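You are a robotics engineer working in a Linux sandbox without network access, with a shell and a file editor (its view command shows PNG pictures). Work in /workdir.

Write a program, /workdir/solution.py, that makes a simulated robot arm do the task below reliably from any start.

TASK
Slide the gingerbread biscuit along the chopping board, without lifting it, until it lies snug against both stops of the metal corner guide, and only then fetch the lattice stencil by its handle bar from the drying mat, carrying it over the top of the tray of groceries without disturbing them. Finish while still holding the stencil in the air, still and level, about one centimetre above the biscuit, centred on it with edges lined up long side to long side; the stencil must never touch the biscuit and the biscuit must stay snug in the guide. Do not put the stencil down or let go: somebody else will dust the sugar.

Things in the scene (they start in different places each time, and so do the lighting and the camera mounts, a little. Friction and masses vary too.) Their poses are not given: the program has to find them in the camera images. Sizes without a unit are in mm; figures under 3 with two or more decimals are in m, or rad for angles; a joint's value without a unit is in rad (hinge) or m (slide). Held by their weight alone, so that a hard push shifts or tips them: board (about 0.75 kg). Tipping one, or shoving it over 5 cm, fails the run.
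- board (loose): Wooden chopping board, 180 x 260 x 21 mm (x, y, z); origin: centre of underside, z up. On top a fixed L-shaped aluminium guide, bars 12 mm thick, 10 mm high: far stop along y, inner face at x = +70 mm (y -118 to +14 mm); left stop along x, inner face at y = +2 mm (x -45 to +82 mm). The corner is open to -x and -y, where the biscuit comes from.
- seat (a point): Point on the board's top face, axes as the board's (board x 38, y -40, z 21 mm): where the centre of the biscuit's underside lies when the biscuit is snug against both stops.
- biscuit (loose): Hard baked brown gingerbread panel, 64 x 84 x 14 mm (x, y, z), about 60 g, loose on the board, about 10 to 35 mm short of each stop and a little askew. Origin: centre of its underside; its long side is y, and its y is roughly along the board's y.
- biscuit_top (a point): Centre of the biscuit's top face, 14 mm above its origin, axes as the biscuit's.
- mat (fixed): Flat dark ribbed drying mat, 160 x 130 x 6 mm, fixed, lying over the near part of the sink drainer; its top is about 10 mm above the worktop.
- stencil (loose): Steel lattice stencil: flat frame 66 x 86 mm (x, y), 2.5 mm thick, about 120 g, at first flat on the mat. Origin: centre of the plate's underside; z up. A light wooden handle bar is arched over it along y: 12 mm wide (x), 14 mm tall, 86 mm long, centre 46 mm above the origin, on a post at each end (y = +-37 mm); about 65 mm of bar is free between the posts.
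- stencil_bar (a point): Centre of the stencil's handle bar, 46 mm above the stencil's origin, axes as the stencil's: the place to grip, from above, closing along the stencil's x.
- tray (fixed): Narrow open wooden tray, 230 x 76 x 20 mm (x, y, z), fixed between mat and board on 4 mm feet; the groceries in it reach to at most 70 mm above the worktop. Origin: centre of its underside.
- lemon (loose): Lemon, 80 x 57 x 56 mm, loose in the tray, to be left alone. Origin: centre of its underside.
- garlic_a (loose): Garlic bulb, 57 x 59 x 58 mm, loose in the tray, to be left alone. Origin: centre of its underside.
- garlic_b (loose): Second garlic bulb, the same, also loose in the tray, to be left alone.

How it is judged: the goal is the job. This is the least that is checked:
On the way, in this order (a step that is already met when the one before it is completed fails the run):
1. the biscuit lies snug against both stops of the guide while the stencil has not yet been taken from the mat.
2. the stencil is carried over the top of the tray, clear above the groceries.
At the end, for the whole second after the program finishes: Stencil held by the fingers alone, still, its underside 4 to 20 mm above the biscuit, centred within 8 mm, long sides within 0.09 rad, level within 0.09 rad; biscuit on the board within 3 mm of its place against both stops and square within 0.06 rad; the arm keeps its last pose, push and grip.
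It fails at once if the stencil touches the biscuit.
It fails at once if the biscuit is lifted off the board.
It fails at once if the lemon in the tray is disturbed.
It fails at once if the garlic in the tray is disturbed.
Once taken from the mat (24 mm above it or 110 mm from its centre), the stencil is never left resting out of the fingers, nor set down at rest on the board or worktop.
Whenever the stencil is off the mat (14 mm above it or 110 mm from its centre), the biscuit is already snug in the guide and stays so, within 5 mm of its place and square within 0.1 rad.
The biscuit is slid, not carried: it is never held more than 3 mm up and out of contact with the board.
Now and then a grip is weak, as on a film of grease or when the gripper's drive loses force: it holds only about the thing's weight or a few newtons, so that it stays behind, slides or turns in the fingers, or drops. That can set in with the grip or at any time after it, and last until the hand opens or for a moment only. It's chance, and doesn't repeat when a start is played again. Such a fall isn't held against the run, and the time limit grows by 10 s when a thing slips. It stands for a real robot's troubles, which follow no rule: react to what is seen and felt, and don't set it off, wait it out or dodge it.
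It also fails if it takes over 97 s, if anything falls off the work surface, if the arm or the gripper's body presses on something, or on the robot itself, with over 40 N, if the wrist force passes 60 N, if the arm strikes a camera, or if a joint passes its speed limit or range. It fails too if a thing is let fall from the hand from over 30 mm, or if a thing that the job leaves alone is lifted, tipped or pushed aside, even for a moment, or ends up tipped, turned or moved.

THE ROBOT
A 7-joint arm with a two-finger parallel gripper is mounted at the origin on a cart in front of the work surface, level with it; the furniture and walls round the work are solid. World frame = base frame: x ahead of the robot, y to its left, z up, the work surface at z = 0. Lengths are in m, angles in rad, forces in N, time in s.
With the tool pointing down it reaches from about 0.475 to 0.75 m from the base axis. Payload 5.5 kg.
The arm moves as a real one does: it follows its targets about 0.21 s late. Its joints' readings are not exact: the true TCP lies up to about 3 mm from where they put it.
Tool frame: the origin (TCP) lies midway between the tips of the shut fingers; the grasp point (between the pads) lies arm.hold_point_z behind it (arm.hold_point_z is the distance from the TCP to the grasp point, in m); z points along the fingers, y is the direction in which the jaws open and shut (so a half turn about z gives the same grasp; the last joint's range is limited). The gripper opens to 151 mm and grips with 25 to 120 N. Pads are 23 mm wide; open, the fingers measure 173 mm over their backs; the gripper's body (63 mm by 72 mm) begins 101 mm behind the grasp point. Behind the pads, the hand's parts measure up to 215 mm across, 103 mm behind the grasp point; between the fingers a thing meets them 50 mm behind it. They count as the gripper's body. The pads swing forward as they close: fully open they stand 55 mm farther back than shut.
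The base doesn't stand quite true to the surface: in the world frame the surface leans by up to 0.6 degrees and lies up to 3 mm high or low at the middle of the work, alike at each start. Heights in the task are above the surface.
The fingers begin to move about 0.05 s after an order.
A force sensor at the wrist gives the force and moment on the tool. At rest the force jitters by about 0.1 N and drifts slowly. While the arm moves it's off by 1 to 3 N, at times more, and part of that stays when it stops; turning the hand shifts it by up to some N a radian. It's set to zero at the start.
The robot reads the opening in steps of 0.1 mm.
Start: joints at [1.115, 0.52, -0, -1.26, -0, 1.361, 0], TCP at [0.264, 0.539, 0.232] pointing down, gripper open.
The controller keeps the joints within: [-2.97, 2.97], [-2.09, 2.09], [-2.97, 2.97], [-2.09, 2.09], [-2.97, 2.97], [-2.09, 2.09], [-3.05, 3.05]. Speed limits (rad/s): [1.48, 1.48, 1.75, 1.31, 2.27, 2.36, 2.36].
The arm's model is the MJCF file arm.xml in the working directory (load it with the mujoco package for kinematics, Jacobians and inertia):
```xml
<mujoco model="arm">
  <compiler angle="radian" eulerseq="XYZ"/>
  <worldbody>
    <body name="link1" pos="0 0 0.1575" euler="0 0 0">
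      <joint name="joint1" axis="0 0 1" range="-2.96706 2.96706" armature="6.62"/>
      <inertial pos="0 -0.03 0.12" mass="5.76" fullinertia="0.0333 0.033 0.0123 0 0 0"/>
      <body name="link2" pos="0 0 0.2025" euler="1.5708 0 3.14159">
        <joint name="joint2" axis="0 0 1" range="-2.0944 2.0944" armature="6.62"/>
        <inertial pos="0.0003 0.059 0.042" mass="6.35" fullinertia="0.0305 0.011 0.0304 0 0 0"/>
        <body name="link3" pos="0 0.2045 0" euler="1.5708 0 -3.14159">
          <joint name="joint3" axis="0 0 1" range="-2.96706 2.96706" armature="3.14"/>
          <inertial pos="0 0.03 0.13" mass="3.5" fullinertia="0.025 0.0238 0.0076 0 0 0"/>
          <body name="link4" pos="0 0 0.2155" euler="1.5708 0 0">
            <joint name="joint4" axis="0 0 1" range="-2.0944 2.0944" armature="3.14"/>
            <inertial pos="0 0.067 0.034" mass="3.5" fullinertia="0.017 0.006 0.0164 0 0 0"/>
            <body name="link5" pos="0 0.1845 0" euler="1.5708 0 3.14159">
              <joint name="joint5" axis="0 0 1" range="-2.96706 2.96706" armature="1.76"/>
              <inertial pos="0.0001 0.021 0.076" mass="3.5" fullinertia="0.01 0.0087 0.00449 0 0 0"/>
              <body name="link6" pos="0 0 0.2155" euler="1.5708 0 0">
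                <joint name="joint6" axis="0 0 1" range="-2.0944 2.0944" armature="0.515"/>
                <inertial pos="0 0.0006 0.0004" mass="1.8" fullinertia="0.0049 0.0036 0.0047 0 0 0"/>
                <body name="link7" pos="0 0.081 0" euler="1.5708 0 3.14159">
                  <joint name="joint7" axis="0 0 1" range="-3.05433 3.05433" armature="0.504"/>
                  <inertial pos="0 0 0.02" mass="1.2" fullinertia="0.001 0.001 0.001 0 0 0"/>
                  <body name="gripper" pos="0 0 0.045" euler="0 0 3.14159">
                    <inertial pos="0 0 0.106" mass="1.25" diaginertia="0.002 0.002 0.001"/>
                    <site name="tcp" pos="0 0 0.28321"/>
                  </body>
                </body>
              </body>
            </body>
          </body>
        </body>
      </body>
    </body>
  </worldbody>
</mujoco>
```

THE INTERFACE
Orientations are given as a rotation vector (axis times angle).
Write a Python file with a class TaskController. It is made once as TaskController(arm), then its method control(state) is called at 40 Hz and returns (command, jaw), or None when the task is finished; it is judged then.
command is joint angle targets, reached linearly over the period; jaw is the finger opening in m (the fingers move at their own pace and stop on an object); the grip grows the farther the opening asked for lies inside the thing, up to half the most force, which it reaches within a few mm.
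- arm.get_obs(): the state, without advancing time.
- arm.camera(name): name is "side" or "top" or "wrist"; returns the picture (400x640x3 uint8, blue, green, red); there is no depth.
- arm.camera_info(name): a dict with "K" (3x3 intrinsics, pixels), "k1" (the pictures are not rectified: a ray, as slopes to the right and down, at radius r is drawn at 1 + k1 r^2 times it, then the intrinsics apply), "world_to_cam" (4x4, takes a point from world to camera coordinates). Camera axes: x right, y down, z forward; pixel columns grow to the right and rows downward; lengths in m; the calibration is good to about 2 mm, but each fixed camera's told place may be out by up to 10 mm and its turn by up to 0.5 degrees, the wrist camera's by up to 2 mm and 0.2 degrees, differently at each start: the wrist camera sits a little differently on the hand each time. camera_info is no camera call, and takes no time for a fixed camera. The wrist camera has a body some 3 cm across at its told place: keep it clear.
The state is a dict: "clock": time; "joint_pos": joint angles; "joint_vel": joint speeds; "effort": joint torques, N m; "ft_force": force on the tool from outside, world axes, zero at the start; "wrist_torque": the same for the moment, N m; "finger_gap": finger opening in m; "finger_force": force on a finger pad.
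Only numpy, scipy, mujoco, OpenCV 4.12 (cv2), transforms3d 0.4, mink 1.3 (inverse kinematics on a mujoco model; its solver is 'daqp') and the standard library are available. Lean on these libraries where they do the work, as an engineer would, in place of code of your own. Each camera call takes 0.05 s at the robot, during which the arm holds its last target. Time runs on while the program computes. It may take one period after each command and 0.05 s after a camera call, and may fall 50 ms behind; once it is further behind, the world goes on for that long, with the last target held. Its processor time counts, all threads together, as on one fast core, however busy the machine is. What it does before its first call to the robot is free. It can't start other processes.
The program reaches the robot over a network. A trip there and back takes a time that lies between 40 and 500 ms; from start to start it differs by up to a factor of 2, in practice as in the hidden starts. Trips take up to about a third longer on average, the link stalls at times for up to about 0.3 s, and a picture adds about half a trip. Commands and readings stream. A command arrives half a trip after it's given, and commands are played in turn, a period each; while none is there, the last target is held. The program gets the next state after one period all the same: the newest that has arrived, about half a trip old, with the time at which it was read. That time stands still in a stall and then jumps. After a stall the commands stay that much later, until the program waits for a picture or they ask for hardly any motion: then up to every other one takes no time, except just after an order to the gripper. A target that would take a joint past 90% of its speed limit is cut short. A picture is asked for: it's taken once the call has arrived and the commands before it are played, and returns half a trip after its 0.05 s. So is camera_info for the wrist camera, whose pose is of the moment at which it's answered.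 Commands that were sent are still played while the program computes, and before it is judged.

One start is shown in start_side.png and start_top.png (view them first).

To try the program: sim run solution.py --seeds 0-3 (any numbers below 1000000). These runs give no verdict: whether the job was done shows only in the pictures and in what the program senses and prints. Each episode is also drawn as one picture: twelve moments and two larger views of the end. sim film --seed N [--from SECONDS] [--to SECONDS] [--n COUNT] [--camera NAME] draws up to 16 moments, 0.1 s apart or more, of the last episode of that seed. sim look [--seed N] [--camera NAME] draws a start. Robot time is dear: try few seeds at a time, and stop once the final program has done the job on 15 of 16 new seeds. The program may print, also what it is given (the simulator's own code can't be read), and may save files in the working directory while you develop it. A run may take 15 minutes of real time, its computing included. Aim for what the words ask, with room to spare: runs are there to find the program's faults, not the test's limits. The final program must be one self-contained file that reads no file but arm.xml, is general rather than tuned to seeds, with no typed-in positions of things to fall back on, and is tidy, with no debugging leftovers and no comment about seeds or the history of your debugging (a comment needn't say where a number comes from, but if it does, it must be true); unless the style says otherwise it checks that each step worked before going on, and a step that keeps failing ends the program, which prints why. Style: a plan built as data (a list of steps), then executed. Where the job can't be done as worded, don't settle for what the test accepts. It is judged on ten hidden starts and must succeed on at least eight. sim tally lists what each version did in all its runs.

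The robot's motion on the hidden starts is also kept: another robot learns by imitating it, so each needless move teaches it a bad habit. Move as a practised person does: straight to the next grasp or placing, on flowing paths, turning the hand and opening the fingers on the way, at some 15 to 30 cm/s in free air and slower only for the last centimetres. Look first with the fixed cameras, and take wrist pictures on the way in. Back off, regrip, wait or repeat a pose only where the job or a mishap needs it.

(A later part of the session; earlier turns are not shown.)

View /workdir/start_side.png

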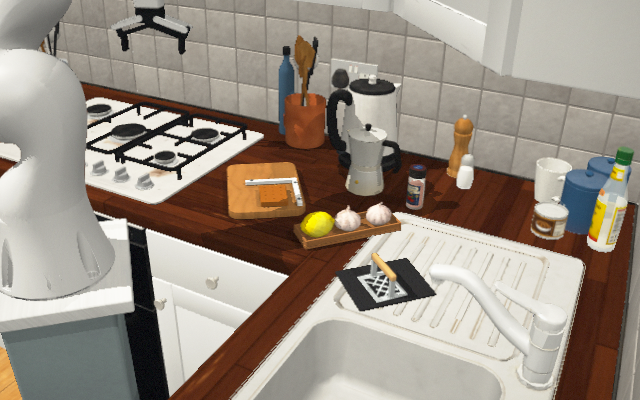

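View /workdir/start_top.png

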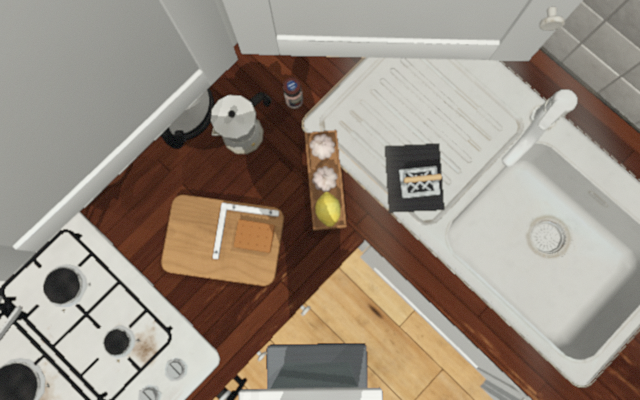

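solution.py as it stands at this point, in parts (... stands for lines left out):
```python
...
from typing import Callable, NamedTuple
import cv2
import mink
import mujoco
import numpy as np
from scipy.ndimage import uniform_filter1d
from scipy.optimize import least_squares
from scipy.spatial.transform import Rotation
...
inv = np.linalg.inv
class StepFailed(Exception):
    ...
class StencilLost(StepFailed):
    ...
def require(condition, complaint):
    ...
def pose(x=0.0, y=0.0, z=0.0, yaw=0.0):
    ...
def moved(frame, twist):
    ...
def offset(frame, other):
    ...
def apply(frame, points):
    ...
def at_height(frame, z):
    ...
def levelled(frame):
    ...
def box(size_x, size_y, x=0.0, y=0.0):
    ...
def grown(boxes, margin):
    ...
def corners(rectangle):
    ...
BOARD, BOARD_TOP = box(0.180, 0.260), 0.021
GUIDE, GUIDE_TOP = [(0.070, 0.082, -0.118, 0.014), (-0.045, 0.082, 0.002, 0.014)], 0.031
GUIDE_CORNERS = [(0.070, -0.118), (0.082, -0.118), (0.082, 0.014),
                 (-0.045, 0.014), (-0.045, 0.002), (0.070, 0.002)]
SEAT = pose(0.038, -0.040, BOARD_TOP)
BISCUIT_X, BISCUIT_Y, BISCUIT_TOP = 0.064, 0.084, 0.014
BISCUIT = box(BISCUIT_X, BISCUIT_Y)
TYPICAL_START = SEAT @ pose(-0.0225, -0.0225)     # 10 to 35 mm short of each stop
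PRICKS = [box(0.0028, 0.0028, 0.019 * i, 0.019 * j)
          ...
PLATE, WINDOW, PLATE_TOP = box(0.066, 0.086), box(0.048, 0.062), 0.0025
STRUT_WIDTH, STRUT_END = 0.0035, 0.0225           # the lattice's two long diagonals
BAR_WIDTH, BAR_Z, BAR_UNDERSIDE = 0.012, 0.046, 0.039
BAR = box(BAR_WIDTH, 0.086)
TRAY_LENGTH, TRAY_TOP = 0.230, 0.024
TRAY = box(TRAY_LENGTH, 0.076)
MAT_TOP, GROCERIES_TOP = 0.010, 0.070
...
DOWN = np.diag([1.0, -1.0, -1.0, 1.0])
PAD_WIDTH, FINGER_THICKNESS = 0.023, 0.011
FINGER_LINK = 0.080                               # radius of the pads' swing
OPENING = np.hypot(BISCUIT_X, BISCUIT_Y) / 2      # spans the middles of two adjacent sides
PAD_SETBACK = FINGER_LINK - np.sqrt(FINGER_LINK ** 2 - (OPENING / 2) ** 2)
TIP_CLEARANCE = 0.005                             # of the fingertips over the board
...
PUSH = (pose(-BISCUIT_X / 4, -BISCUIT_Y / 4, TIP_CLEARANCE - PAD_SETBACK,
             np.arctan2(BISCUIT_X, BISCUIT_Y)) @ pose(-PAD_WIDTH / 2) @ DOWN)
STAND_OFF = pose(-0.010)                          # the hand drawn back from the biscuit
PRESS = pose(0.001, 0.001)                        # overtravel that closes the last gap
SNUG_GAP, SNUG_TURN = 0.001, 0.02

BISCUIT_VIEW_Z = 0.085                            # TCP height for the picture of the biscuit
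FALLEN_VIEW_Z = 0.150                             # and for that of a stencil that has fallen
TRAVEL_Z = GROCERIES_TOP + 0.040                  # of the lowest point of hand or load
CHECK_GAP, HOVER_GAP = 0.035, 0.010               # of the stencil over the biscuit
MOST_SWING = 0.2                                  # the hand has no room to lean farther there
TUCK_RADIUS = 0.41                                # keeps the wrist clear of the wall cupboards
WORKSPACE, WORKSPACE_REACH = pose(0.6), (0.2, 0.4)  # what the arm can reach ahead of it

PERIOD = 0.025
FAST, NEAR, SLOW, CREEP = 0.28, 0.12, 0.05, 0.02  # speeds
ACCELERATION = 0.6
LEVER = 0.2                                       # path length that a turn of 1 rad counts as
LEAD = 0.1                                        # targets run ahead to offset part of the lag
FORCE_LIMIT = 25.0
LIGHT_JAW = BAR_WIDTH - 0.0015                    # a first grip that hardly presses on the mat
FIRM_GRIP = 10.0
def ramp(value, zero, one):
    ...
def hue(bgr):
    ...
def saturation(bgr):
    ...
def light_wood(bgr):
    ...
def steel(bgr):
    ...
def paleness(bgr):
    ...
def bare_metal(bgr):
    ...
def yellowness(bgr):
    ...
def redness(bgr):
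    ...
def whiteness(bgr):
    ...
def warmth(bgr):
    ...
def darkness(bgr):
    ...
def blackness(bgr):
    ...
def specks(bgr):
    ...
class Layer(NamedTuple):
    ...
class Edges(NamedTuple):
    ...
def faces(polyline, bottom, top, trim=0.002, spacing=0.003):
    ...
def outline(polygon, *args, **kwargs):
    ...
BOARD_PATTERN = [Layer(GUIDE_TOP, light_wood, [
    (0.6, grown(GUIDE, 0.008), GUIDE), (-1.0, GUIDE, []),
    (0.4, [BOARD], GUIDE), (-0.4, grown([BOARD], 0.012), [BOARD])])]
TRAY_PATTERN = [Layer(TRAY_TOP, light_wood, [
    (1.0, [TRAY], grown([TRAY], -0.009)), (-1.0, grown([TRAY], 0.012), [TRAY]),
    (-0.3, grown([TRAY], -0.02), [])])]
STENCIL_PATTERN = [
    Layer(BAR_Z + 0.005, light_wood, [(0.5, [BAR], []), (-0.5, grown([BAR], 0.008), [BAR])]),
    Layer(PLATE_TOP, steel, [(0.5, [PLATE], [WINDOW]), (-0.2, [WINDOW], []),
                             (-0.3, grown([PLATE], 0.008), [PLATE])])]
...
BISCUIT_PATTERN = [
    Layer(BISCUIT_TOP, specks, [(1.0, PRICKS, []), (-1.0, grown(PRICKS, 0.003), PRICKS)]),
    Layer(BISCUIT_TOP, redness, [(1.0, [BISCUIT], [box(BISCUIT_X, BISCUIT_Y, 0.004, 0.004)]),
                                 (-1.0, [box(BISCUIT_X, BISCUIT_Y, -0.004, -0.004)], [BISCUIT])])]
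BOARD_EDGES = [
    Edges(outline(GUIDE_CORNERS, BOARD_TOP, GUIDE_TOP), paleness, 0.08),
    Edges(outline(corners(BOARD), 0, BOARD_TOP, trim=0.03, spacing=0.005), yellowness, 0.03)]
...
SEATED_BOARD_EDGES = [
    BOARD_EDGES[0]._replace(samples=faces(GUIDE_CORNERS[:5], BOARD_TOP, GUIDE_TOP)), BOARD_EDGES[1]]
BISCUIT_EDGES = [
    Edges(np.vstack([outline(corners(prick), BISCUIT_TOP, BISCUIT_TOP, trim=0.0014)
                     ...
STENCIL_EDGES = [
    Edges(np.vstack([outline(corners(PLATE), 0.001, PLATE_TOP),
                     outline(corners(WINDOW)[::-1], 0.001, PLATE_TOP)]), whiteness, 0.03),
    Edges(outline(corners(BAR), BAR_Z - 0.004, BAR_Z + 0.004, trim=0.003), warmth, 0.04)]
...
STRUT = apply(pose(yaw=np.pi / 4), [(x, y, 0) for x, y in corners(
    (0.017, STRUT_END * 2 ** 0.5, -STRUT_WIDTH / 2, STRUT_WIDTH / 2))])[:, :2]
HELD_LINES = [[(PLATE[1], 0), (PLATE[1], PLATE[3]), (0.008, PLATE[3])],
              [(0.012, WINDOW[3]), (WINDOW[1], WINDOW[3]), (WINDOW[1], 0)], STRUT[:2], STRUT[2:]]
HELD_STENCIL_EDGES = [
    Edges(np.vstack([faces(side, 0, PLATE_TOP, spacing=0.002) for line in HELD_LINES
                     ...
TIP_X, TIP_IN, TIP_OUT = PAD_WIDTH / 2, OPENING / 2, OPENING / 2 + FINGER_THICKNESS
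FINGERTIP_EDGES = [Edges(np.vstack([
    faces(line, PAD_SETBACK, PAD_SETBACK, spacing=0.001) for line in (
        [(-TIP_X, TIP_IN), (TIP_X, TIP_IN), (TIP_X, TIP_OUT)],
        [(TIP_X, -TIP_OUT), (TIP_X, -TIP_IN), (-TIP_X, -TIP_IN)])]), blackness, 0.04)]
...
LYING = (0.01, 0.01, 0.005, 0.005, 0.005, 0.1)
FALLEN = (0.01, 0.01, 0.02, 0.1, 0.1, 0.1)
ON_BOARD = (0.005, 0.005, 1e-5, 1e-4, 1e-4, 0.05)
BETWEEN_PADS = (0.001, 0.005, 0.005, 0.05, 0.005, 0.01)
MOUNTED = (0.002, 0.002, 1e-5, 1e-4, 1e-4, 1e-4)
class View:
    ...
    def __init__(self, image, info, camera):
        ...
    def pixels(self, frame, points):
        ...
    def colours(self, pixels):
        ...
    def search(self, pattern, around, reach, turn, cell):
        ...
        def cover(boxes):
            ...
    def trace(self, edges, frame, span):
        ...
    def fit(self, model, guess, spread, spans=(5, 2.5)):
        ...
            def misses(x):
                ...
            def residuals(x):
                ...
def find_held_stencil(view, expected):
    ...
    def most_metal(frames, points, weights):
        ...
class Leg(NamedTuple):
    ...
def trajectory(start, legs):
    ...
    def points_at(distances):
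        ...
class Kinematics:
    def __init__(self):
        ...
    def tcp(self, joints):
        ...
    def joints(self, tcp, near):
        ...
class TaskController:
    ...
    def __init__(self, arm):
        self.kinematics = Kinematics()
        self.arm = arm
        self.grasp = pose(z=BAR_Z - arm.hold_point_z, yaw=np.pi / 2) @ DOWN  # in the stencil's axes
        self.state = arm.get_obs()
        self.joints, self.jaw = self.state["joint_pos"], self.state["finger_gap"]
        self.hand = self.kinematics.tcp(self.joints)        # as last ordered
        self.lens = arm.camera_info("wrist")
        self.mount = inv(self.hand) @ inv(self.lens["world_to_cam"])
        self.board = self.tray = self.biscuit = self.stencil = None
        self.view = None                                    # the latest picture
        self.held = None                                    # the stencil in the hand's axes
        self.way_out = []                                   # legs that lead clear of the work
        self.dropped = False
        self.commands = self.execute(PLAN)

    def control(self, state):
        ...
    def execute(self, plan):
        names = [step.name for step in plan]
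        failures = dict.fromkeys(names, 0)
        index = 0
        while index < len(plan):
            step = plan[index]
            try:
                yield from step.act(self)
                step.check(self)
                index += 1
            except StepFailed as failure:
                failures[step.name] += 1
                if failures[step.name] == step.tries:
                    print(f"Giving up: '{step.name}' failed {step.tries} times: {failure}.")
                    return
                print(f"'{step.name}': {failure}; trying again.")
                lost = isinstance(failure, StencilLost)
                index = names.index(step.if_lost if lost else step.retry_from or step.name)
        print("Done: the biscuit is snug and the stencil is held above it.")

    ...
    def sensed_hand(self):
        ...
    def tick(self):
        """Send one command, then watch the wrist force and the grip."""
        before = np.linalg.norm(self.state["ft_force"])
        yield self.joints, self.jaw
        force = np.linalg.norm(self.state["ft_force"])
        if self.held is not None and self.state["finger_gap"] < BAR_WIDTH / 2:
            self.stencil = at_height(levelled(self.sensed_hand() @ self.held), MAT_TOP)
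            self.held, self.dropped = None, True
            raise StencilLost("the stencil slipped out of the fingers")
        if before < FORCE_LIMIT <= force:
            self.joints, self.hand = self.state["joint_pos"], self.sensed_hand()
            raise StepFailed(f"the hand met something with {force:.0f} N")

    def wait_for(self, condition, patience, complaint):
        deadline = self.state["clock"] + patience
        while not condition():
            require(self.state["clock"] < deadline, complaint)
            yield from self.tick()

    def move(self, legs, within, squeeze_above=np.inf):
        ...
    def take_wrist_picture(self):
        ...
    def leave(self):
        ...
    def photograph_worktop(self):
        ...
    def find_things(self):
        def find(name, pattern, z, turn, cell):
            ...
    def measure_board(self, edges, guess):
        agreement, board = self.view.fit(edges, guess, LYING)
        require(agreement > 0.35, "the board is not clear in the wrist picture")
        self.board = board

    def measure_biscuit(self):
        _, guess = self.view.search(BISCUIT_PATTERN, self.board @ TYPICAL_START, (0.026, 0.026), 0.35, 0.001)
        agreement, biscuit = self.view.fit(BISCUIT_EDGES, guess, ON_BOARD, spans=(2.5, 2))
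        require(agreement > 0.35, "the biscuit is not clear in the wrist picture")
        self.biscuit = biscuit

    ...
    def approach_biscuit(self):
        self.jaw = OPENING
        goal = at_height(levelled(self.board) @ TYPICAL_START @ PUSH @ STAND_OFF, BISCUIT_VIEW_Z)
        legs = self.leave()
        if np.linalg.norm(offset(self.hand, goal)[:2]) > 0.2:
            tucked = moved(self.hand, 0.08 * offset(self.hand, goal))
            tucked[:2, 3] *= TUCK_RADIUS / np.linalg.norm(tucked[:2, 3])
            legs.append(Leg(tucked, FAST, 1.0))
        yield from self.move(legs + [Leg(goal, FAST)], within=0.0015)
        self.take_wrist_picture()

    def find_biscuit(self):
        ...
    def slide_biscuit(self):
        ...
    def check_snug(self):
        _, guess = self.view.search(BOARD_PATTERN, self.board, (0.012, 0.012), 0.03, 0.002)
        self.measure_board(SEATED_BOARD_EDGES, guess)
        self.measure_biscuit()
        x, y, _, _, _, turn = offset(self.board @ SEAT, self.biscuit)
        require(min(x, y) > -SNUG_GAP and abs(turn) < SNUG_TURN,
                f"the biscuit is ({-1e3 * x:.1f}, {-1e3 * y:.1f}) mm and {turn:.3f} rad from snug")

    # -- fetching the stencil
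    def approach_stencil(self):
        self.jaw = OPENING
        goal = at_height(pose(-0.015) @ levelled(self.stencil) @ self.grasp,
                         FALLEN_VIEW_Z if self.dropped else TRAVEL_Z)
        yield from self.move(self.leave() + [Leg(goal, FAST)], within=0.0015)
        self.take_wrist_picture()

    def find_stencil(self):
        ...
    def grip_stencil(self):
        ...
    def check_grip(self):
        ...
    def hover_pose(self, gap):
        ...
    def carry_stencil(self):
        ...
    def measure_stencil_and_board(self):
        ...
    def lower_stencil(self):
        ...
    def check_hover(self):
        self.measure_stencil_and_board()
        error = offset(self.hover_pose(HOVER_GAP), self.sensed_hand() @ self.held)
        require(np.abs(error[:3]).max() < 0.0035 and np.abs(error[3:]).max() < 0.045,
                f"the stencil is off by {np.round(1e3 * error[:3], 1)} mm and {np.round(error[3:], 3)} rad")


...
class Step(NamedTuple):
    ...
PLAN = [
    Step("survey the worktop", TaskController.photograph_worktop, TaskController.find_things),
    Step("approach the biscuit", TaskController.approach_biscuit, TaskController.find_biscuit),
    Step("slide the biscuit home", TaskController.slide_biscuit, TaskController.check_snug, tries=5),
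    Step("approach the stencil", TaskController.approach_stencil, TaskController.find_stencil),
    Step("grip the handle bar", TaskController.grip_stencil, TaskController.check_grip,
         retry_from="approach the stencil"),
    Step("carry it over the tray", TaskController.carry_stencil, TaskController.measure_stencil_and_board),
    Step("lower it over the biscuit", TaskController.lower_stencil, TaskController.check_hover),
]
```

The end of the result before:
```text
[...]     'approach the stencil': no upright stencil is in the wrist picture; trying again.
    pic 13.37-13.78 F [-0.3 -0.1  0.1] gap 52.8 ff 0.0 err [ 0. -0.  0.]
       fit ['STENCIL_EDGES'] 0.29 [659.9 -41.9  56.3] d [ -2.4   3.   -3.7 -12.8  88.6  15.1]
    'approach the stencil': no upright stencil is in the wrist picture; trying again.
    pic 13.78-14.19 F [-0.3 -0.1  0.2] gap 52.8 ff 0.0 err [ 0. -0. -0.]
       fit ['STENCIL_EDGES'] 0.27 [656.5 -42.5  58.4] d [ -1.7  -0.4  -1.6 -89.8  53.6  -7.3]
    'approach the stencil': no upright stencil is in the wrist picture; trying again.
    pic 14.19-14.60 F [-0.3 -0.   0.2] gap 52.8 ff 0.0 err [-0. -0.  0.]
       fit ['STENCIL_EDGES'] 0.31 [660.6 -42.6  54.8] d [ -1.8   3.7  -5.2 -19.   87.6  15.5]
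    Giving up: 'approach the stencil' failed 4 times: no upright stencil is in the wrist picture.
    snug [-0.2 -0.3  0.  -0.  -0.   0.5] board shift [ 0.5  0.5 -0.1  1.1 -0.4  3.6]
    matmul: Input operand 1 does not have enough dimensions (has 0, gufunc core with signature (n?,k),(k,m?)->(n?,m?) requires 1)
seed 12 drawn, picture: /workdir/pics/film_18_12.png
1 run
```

```bash
cd /workdir; python -c "
import pickle,glob,cv2,numpy as np
fs=sorted(glob.glob('dev/r_*.pkl'))
cv2.imwrite('m.png',np.hstack([pickle.load(open(f,'rb'))['pics'][-1]['im'] for f in fs[-2:]]))"; sim film --seed 12 --from 11.6 --to 13.2 --n 9 --camera top; sim tally
```

View /workdir/m.png

View /workdir/pics/film_17_11.png

View /workdir/pics/film_18_12.png

```text
picture: /workdir/pics/part_2_12.png
version 1, dev/p0.py: 1 runs, on seeds 0; peak wrist force 0 N, highest fall 0 mm, largest shift of a thing to be left alone 0 mm
version 2, dev/p1.py: 2 runs, on seeds 8,20; peak wrist force 10 N, highest fall 0 mm, largest shift of a thing to be left alone 0 mm
version 3, dev/p1.py: 2 runs, on seeds 8,20; peak wrist force 2 N, highest fall 0 mm, largest shift of a thing to be left alone 0 mm
version 4, dev/run.py: 2 runs, on seeds 0-1; peak wrist force 17 N, highest fall 0 mm, largest shift of a thing to be left alone 0 mm
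version 5, dev/run.py: 3 runs, on seeds 2-4; peak wrist force 6 N, highest fall 0 mm, largest shift of a thing to be left alone 0 mm
version 6, dev/run.py: 4 runs, on seeds 5-8; peak wrist force 9 N, highest fall 0 mm, largest shift of a thing to be left alone 0 mm
version 7, dev/run.py: 1 runs, on seeds 9; peak wrist force 7 N, highest fall 73 mm, largest shift of a thing to be left alone 0 mm
version 8, dev/run.py: 1 runs, on seeds 10; peak wrist force 7 N, highest fall 0 mm, largest shift of a thing to be left alone 0 mm
version 9, dev/run.py: 1 runs, on seeds 11; peak wrist force 6 N, highest fall 22 mm, largest shift of a thing to be left alone 0 mm
version 10, dev/run.py: 1 runs, on seeds 12; peak wrist force 9 N, highest fall 30 mm, largest shift of a thing to be left alone 10 mm
The program as it stands hasn't run.
```

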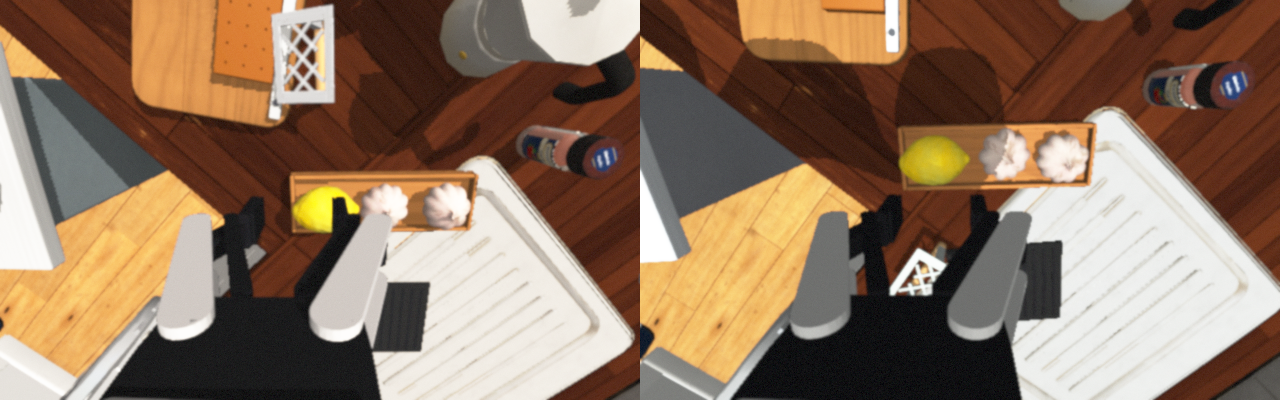

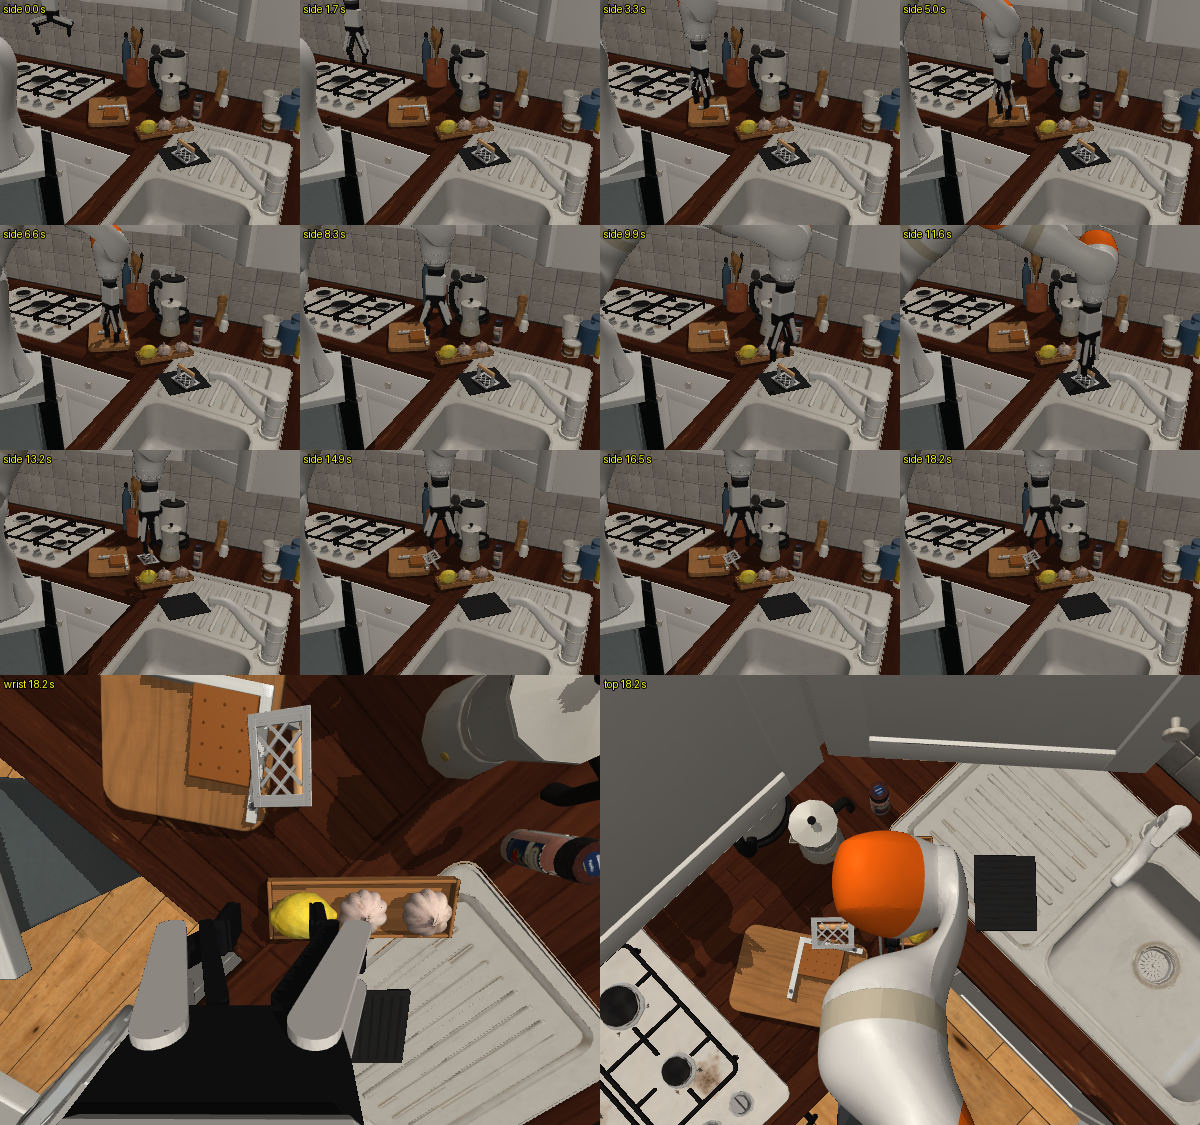

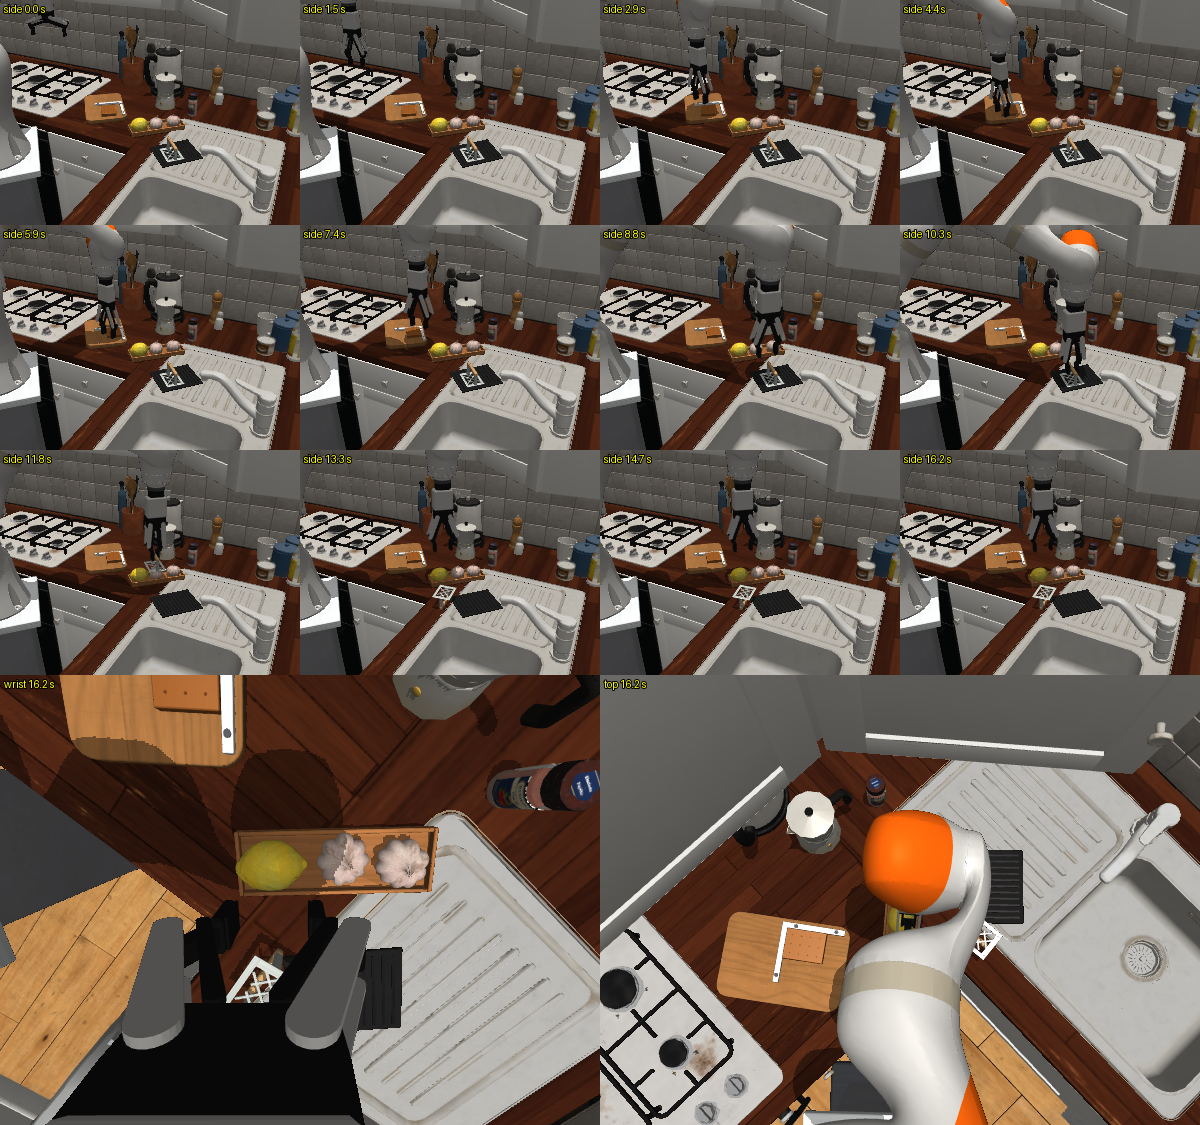

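```bash
cd /workdir; python - <<'E'
s=open('solution.py').read()
def rep(a,b):
    global s
    assert s.count(a)==1,(s.count(a),a);s=s.replace(a,b)
rep('''            self.stencil = at_height(levelled(self.sensed_hand() @ self.held), MAT_TOP)
            self.held, self.dropped = None, True
''','''            self.note_loss()
''')
rep('''    def wait_for(''','''    def note_loss(self):
        """Look first where it was lost, then back along its way, then ahead."""
        lost = levelled(self.sensed_hand() @ self.held)
        back, ahead = (moved(lost, offset(lost, levelled(end)) / 2) for end in (self.stencil, self.board @ SEAT))
        self.lookouts, self.held, self.dropped = [lost, back, ahead], None, True

    def wait_for(''')
rep("        self.dropped = False\n","        self.dropped, self.lookouts = False, []             # places to seek a fallen stencil\n")
rep('''        self.jaw = OPENING
        goal = at_height(pose(-0.015)''','''        self.jaw = OPENING
        if self.lookouts:
            self.stencil = self.lookouts.pop(0)
        goal = at_height(pose(-0.015)''')
rep('''wrist picture")
        self.stencil = stencil
''','''wrist picture")
        self.stencil, self.lookouts = stencil, []
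''')
rep('''        print("Done: the biscuit is snug and the stencil is held above it.")
''','''        self.report()

    def report(self):
        seating = offset(self.board @ SEAT, self.board @ self.seated)
        hover = offset(self.hover_pose(0), self.sensed_hand() @ self.held)
        print(f"Done. Biscuit {1e3 * np.linalg.norm(seating[:2]):.1f} mm from its seat; stencil "
              f"{1e3 * hover[2]:.1f} mm above it, {1e3 * np.linalg.norm(hover[:2]):.1f} mm off centre, "
              f"turned {np.linalg.norm(hover[3:]):.3f} rad.")
''')
rep("        seating = offset(self.board @ SEAT, self.board @ self.seated)\n","")
rep("np.linalg.norm(seating[:2])","self.shortfall")
rep('''rad from snug")
''','''rad from snug")
        self.shortfall = np.hypot(x, y)
''')
rep("        self.view = None  ","        self.shortfall = None                               # of the biscuit from its seat\n        self.view = None  ")
rep('''        error = offset(self.hover_pose(HOVER_GAP), self.sensed_hand() @ self.held)
        require(np.abs(error[:3]).max() < 0.0035 and np.abs(error[3:]).max() < 0.045,''','''        error = offset(self.hover_pose(HOVER_GAP), self.sensed_hand() @ self.held)
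        require(np.abs(error[:3]).max() < HOVER_SHIFT and np.abs(error[3:]).max() < HOVER_TURN,''')
rep("MOST_SWING = 0.2                                  # the hand has no room to lean farther there","HOVER_SHIFT, HOVER_TURN = 0.003, 0.04             # errors beyond these are corrected\nMOST_SWING = 0.2                                  # that the hand may lean to make up for")
open('solution.py','w').write(s)
E
sed -n '/^class TaskController/,$p' solution.py; awk 'length>115' solution.py; sim run solution.py --seeds 100-103
```

```text
class TaskController:
    """Executes PLAN. Whatever takes time is a generator of (joint targets, jaw)."""

    def __init__(self, arm):
        self.kinematics = Kinematics()
        self.arm = arm
        self.grasp = pose(z=BAR_Z - arm.hold_point_z, yaw=np.pi / 2) @ DOWN  # in the stencil's axes
        self.state = arm.get_obs()
        self.joints, self.jaw = self.state["joint_pos"], self.state["finger_gap"]
        self.hand = self.kinematics.tcp(self.joints)        # as last ordered
        self.lens = arm.camera_info("wrist")
        self.mount = inv(self.hand) @ inv(self.lens["world_to_cam"])
        self.board = self.tray = self.biscuit = self.stencil = None
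        self.shortfall = None                               # of the biscuit from its seat
        self.view = None                                    # the latest picture
        self.held = None                                    # the stencil in the hand's axes
        self.way_out = []                                   # legs that lead clear of the work
        self.dropped, self.lookouts = False, []             # places to seek a fallen stencil
        self.commands = self.execute(PLAN)

    def control(self, state):
        self.state = state
        return next(self.commands, None)

    def execute(self, plan):
        names = [step.name for step in plan]
        failures = dict.fromkeys(names, 0)
        index = 0
        while index < len(plan):
            step = plan[index]
            try:
                yield from step.act(self)
                step.check(self)
                index += 1
            except StepFailed as failure:
                failures[step.name] += 1
                if failures[step.name] == step.tries:
                    print(f"Giving up: '{step.name}' failed {step.tries} times: {failure}.")
                    return
                print(f"'{step.name}': {failure}; trying again.")
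                lost = isinstance(failure, StencilLost)
                index = names.index(step.if_lost if lost else step.retry_from or step.name)
        self.report()

    def report(self):
        hover = offset(self.hover_pose(0), self.sensed_hand() @ self.held)
        print(f"Done. Biscuit {1e3 * self.shortfall:.1f} mm from its seat; stencil "
              f"{1e3 * hover[2]:.1f} mm above it, {1e3 * np.linalg.norm(hover[:2]):.1f} mm off centre, "
              f"turned {np.linalg.norm(hover[3:]):.3f} rad.")

    # -- basic actions

    def sensed_hand(self):
        return self.kinematics.tcp(self.state["joint_pos"])

    def tick(self):
        """Send one command, then watch the wrist force and the grip."""
        before = np.linalg.norm(self.state["ft_force"])
        yield self.joints, self.jaw
        force = np.linalg.norm(self.state["ft_force"])
        if self.held is not None and self.state["finger_gap"] < BAR_WIDTH / 2:
            self.note_loss()
            raise StencilLost("the stencil slipped out of the fingers")
        if before < FORCE_LIMIT <= force:
            self.joints, self.hand = self.state["joint_pos"], self.sensed_hand()
            raise StepFailed(f"the hand met something with {force:.0f} N")

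    def note_loss(self):
        """Look first where it was lost, then back along its way, then ahead."""
        lost = levelled(self.sensed_hand() @ self.held)
        back, ahead = (moved(lost, offset(lost, levelled(end)) / 2) for end in (self.stencil, self.board @ SEAT))
        self.lookouts, self.held, self.dropped = [lost, back, ahead], None, True

    def wait_for(self, condition, patience, complaint):
        deadline = self.state["clock"] + patience
        while not condition():
            require(self.state["clock"] < deadline, complaint)
            yield from self.tick()

    def move(self, legs, within, squeeze_above=np.inf):
        """Follow the legs, and wait until the arm is within a distance of their end.
        The grip is tightened fully once the hand's target passes the given height."""
        for self.hand in trajectory(self.hand, legs):
            if self.hand[2, 3] > squeeze_above:
                self.jaw = 0.0
            self.joints = self.kinematics.joints(self.hand, self.joints)
            yield from self.tick()
        goal = self.kinematics.tcp(self.joints)
        require(np.linalg.norm(offset(goal, self.hand)) < 0.002, "the pose is out of reach")
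        yield from self.wait_for(lambda: np.linalg.norm(offset(goal, self.sensed_hand())[:3]) < within,
                                 3.0, "the arm did not arrive")

    def take_wrist_picture(self):
        image = self.arm.camera("wrist")
        self.state = self.arm.get_obs()
        self.view = View(image, self.lens, self.sensed_hand() @ self.mount)

    def leave(self):
        legs, self.way_out = self.way_out, []
        return legs

    # -- finding things

    def photograph_worktop(self):
        info = self.arm.camera_info("top")
        self.view = View(self.arm.camera("top"), info, inv(info["world_to_cam"]))
        yield from ()

    def find_things(self):
        def find(name, pattern, z, turn, cell):
            score, found = self.view.search(pattern, pose(z=z) @ WORKSPACE, WORKSPACE_REACH, turn, cell)
            require(score > 0.25, f"the top camera does not show the {name}")
            return found

        self.board = find("board", BOARD_PATTERN, 0.0, 0.8, 0.004)
        self.tray = find("tray", TRAY_PATTERN, 0.0, 0.8, 0.004)
        self.stencil = find("stencil", STENCIL_PATTERN, MAT_TOP, 1.2, 0.003)

    def measure_board(self, edges, guess):
        agreement, board = self.view.fit(edges, guess, LYING)
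        require(agreement > 0.35, "the board is not clear in the wrist picture")
        self.board = board

    def measure_biscuit(self):
        _, guess = self.view.search(BISCUIT_PATTERN, self.board @ TYPICAL_START, (0.026, 0.026), 0.35, 0.001)
        agreement, biscuit = self.view.fit(BISCUIT_EDGES, guess, ON_BOARD, spans=(2.5, 2))
        require(agreement > 0.35, "the biscuit is not clear in the wrist picture")
        self.biscuit = biscuit

    # -- seating the biscuit

    def approach_biscuit(self):
        self.jaw = OPENING
        goal = at_height(levelled(self.board) @ TYPICAL_START @ PUSH @ STAND_OFF, BISCUIT_VIEW_Z)
        legs = self.leave()
        if np.linalg.norm(offset(self.hand, goal)[:2]) > 0.2:
            tucked = moved(self.hand, 0.08 * offset(self.hand, goal))
            tucked[:2, 3] *= TUCK_RADIUS / np.linalg.norm(tucked[:2, 3])
            legs.append(Leg(tucked, FAST, 1.0))
        yield from self.move(legs + [Leg(goal, FAST)], within=0.0015)
        self.take_wrist_picture()

    def find_biscuit(self):
        """The fingertips are in the picture too, and show how the camera really sits."""
        hand = self.sensed_hand()
        agreement, tips = self.view.fit(FINGERTIP_EDGES, hand @ DOWN, MOUNTED)
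        if agreement > 0.6:
            self.mount = inv(tips @ DOWN) @ self.view.camera
            self.view.camera = hand @ self.mount
        _, guess = self.view.search(BOARD_PATTERN, self.board, (0.035, 0.035), 0.1, 0.002)
        self.measure_board(BOARD_EDGES, guess)
        self.measure_biscuit()

    def slide_biscuit(self):
        touching = self.biscuit @ PUSH
        seated = self.board @ SEAT @ PRESS
        if np.linalg.norm(offset(touching, self.hand)[:3]) < 0.006:
            legs = [Leg(seated @ inv(self.biscuit) @ self.hand, CREEP)]
        else:
            behind = touching @ STAND_OFF
            stroke = offset(touching, seated @ PUSH)
            legs = self.leave() + [
                Leg(pose(z=0.025) @ behind, NEAR, 0.02),
                Leg(behind, SLOW, 0.007),
                Leg(touching, SLOW, 0.003),
                Leg(moved(touching, 0.8 * stroke), SLOW, 0.003),
                Leg(seated @ PUSH, CREEP)]
        released = legs[-1].goal @ STAND_OFF
        self.way_out = [Leg(released, SLOW, 0.006), Leg(at_height(released, TRAVEL_Z), FAST, 0.06)]
        yield from self.move(legs, within=0.001)
        self.take_wrist_picture()

    def check_snug(self):
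        _, guess = self.view.search(BOARD_PATTERN, self.board, (0.012, 0.012), 0.03, 0.002)
        self.measure_board(SEATED_BOARD_EDGES, guess)
        self.measure_biscuit()
        x, y, _, _, _, turn = offset(self.board @ SEAT, self.biscuit)
        require(min(x, y) > -SNUG_GAP and abs(turn) < SNUG_TURN,
                f"the biscuit is ({-1e3 * x:.1f}, {-1e3 * y:.1f}) mm and {turn:.3f} rad from snug")
        self.shortfall = np.hypot(x, y)

    # -- fetching the stencil

    def approach_stencil(self):
        self.jaw = OPENING
        if self.lookouts:
            self.stencil = self.lookouts.pop(0)
        goal = at_height(pose(-0.015) @ levelled(self.stencil) @ self.grasp,
                         FALLEN_VIEW_Z if self.dropped else TRAVEL_Z)
        yield from self.move(self.leave() + [Leg(goal, FAST)], within=0.0015)
        self.take_wrist_picture()

    def find_stencil(self):
        if self.dropped:
            x, y = self.stencil[:2, 3]
            yaw = np.arctan2(y, x) - 0.2        # a quarter turn either way suits the last joint
            _, guess = max((self.view.search(STENCIL_PATTERN, pose(x, y, z, yaw), (0.16, 0.16), np.pi / 2, 0.002)
                            for z in (0.0, MAT_TOP, BOARD_TOP, GUIDE_TOP, GROCERIES_TOP - 0.01)),
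                           key=lambda match: match[0])
            agreement, stencil = self.view.fit(STENCIL_EDGES, guess, FALLEN, spans=(6, 4, 2.5))
        else:
            _, guess = self.view.search(STENCIL_PATTERN, self.stencil, (0.04, 0.04), 0.2, 0.0015)
            agreement, stencil = self.view.fit(STENCIL_EDGES, guess, LYING)
        require(agreement > 0.45, "no upright stencil is in the wrist picture")
        self.stencil, self.lookouts = stencil, []

    def grip_stencil(self):
        """The hand follows the bar's slope; a sideways lean is righted by the pads."""
        lean = np.arctan2(self.stencil[2, 0], self.stencil[2, 2])
        goal = moved(self.stencil @ pose(z=BAR_Z), [0, 0, 0, 0, lean, 0]) @ pose(z=-BAR_Z) @ self.grasp
        above = goal @ pose(z=-0.035)
        self.way_out = [Leg(above, NEAR, 0.01)]
        legs = [Leg(above, FAST, 0.02), Leg(goal @ pose(z=-0.008), NEAR, 0.003), Leg(goal, SLOW)]
        if self.dropped:                        # it may lie beyond or among the groceries
            legs.insert(0, Leg(at_height(above, max(self.hand[2, 3], above[2, 3])), FAST, 0.04))
        yield from self.move(legs, within=0.010)
        self.jaw = LIGHT_JAW
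        yield from self.wait_for(lambda: self.state["finger_gap"] < BAR_WIDTH + 0.003, 2.5,
                                 "the fingers did not close on the bar")
        yield from self.wait_for(lambda: self.state["finger_force"] > FIRM_GRIP, 0.4, "the grip is not firm")

    def check_grip(self):
        gap = self.state["finger_gap"]
        require(abs(gap - BAR_WIDTH) < 0.003, f"the fingers closed to {1e3 * gap:.0f} mm, not on the bar")
        self.held, self.way_out = inv(self.grasp), []

    # -- bringing it over the biscuit

    def hover_pose(self, gap):
        return self.board @ SEAT @ pose(z=BISCUIT_TOP + gap)

    def carry_stencil(self):
        start, goal = self.hand @ self.held, self.hover_pose(CHECK_GAP)
        stops = [(at_height(levelled(start), TRAVEL_Z), FAST, 0.06)]
        (x0, y0, _), (x1, y1, _) = apply(inv(self.tray), [start[:3, 3], goal[:3, 3]])
        if y0 * y1 < 0:
            share = y0 / (y0 - y1)
            middle = TRAY_LENGTH / 2 - 0.07
            crossing = moved(levelled(start), share * offset(levelled(start), levelled(goal)))
            crossing[:3, 3] = apply(self.tray, [np.clip(x0 + share * (x1 - x0), -middle, middle), 0, TRAVEL_Z])
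            stops.append((crossing, FAST, 0.1))
        stops += [(at_height(goal, TRAVEL_Z), FAST, 0.05), (goal, NEAR, 0.0)]
        if np.linalg.norm(offset(start, goal)[:2]) < 0.01:
            stops = stops[-1:]
        yield from self.move([Leg(stencil @ inv(self.held), speed, blend) for stencil, speed, blend in stops],
                             within=0.002, squeeze_above=self.hand[2, 3] + 0.01)
        self.take_wrist_picture()

    def measure_stencil_and_board(self):
        hand = self.sensed_hand()
        agreement, stencil = find_held_stencil(self.view, hand @ self.held)
        require(agreement > 0.4, "the stencil in the hand is not clear in the wrist picture")
        swing = offset(hand @ inv(self.grasp), stencil)[3]
        require(abs(swing) < MOST_SWING, f"the stencil has swung {swing:.2f} rad in the fingers")
        self.held = inv(hand) @ stencil
        self.measure_board(SEATED_BOARD_EDGES, self.board)

    def lower_stencil(self):
        yield from self.move([Leg(self.hover_pose(HOVER_GAP) @ inv(self.held), SLOW)], within=0.001)
        self.take_wrist_picture()

    def check_hover(self):
        self.measure_stencil_and_board()
        error = offset(self.hover_pose(HOVER_GAP), self.sensed_hand() @ self.held)
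        require(np.abs(error[:3]).max() < HOVER_SHIFT and np.abs(error[3:]).max() < HOVER_TURN,
                f"the stencil is off by {np.round(1e3 * error[:3], 1)} mm and {np.round(error[3:], 3)} rad")


# ---------------------------------------------------------------- the plan

class Step(NamedTuple):
    """An action and its check; if either fails, the plan resumes at retry_from
    (by default the step itself), or at if_lost when the stencil has slipped out."""
    name: str
    act: Callable
    check: Callable
    retry_from: str = ""
    if_lost: str = "approach the stencil"
    tries: int = 4


PLAN = [
    Step("survey the worktop", TaskController.photograph_worktop, TaskController.find_things),
    Step("approach the biscuit", TaskController.approach_biscuit, TaskController.find_biscuit),
    Step("slide the biscuit home", TaskController.slide_biscuit, TaskController.check_snug, tries=5),
    Step("approach the stencil", TaskController.approach_stencil, TaskController.find_stencil),
    Step("grip the handle bar", TaskController.grip_stencil, TaskController.check_grip,
         retry_from="approach the stencil"),
    Step("carry it over the tray", TaskController.carry_stencil, TaskController.measure_stencil_and_board),
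    Step("lower it over the biscuit", TaskController.lower_stencil, TaskController.check_hover),
]
seed 100: ran (16.29 s, 0.25 s of it while the program computed)
  peaks (forces smoothed over 0.04 s; joint_speed as a share of its limit): {'wrist_N': 7.78, 'joint_speed': 0.61}
  printed:
    Done. Biscuit 0.3 mm from its seat; stencil 8.8 mm above it, 0.5 mm off centre, turned 0.004 rad.
seed 101: ran (17.29 s, 0.17 s of it while the program computed)
  peaks (forces smoothed over 0.04 s; joint_speed as a share of its limit): {'wrist_N': 7.01, 'joint_speed': 0.6}
  printed:
    Done. Biscuit 0.3 mm from its seat; stencil 9.3 mm above it, 0.4 mm off centre, turned 0.008 rad.
seed 102: ran (16.55 s, 0.21 s of it while the program computed)
  peaks (forces smoothed over 0.04 s; joint_speed as a share of its limit): {'wrist_N': 5.99, 'joint_speed': 0.62}
  printed:
    Done. Biscuit 0.3 mm from its seat; stencil 9.3 mm above it, 0.4 mm off centre, turned 0.001 rad.
seed 103: ran (15.78 s, 0.17 s of it while the program computed)
  peaks (forces smoothed over 0.04 s; joint_speed as a share of its limit): {'wrist_N': 6.88, 'joint_speed': 0.52}
  printed:
    Done. Biscuit 0.4 mm from its seat; stencil 10.3 mm above it, 0.4 mm off centre, turned 0.002 rad.
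seed 100 drawn, picture: /workdir/pics/film_22_100.png
seed 101 drawn, picture: /workdir/pics/film_22_101.png
seed 102 drawn, picture: /workdir/pics/film_22_102.png
seed 103 drawn, picture: /workdir/pics/film_22_103.png
4 run
```

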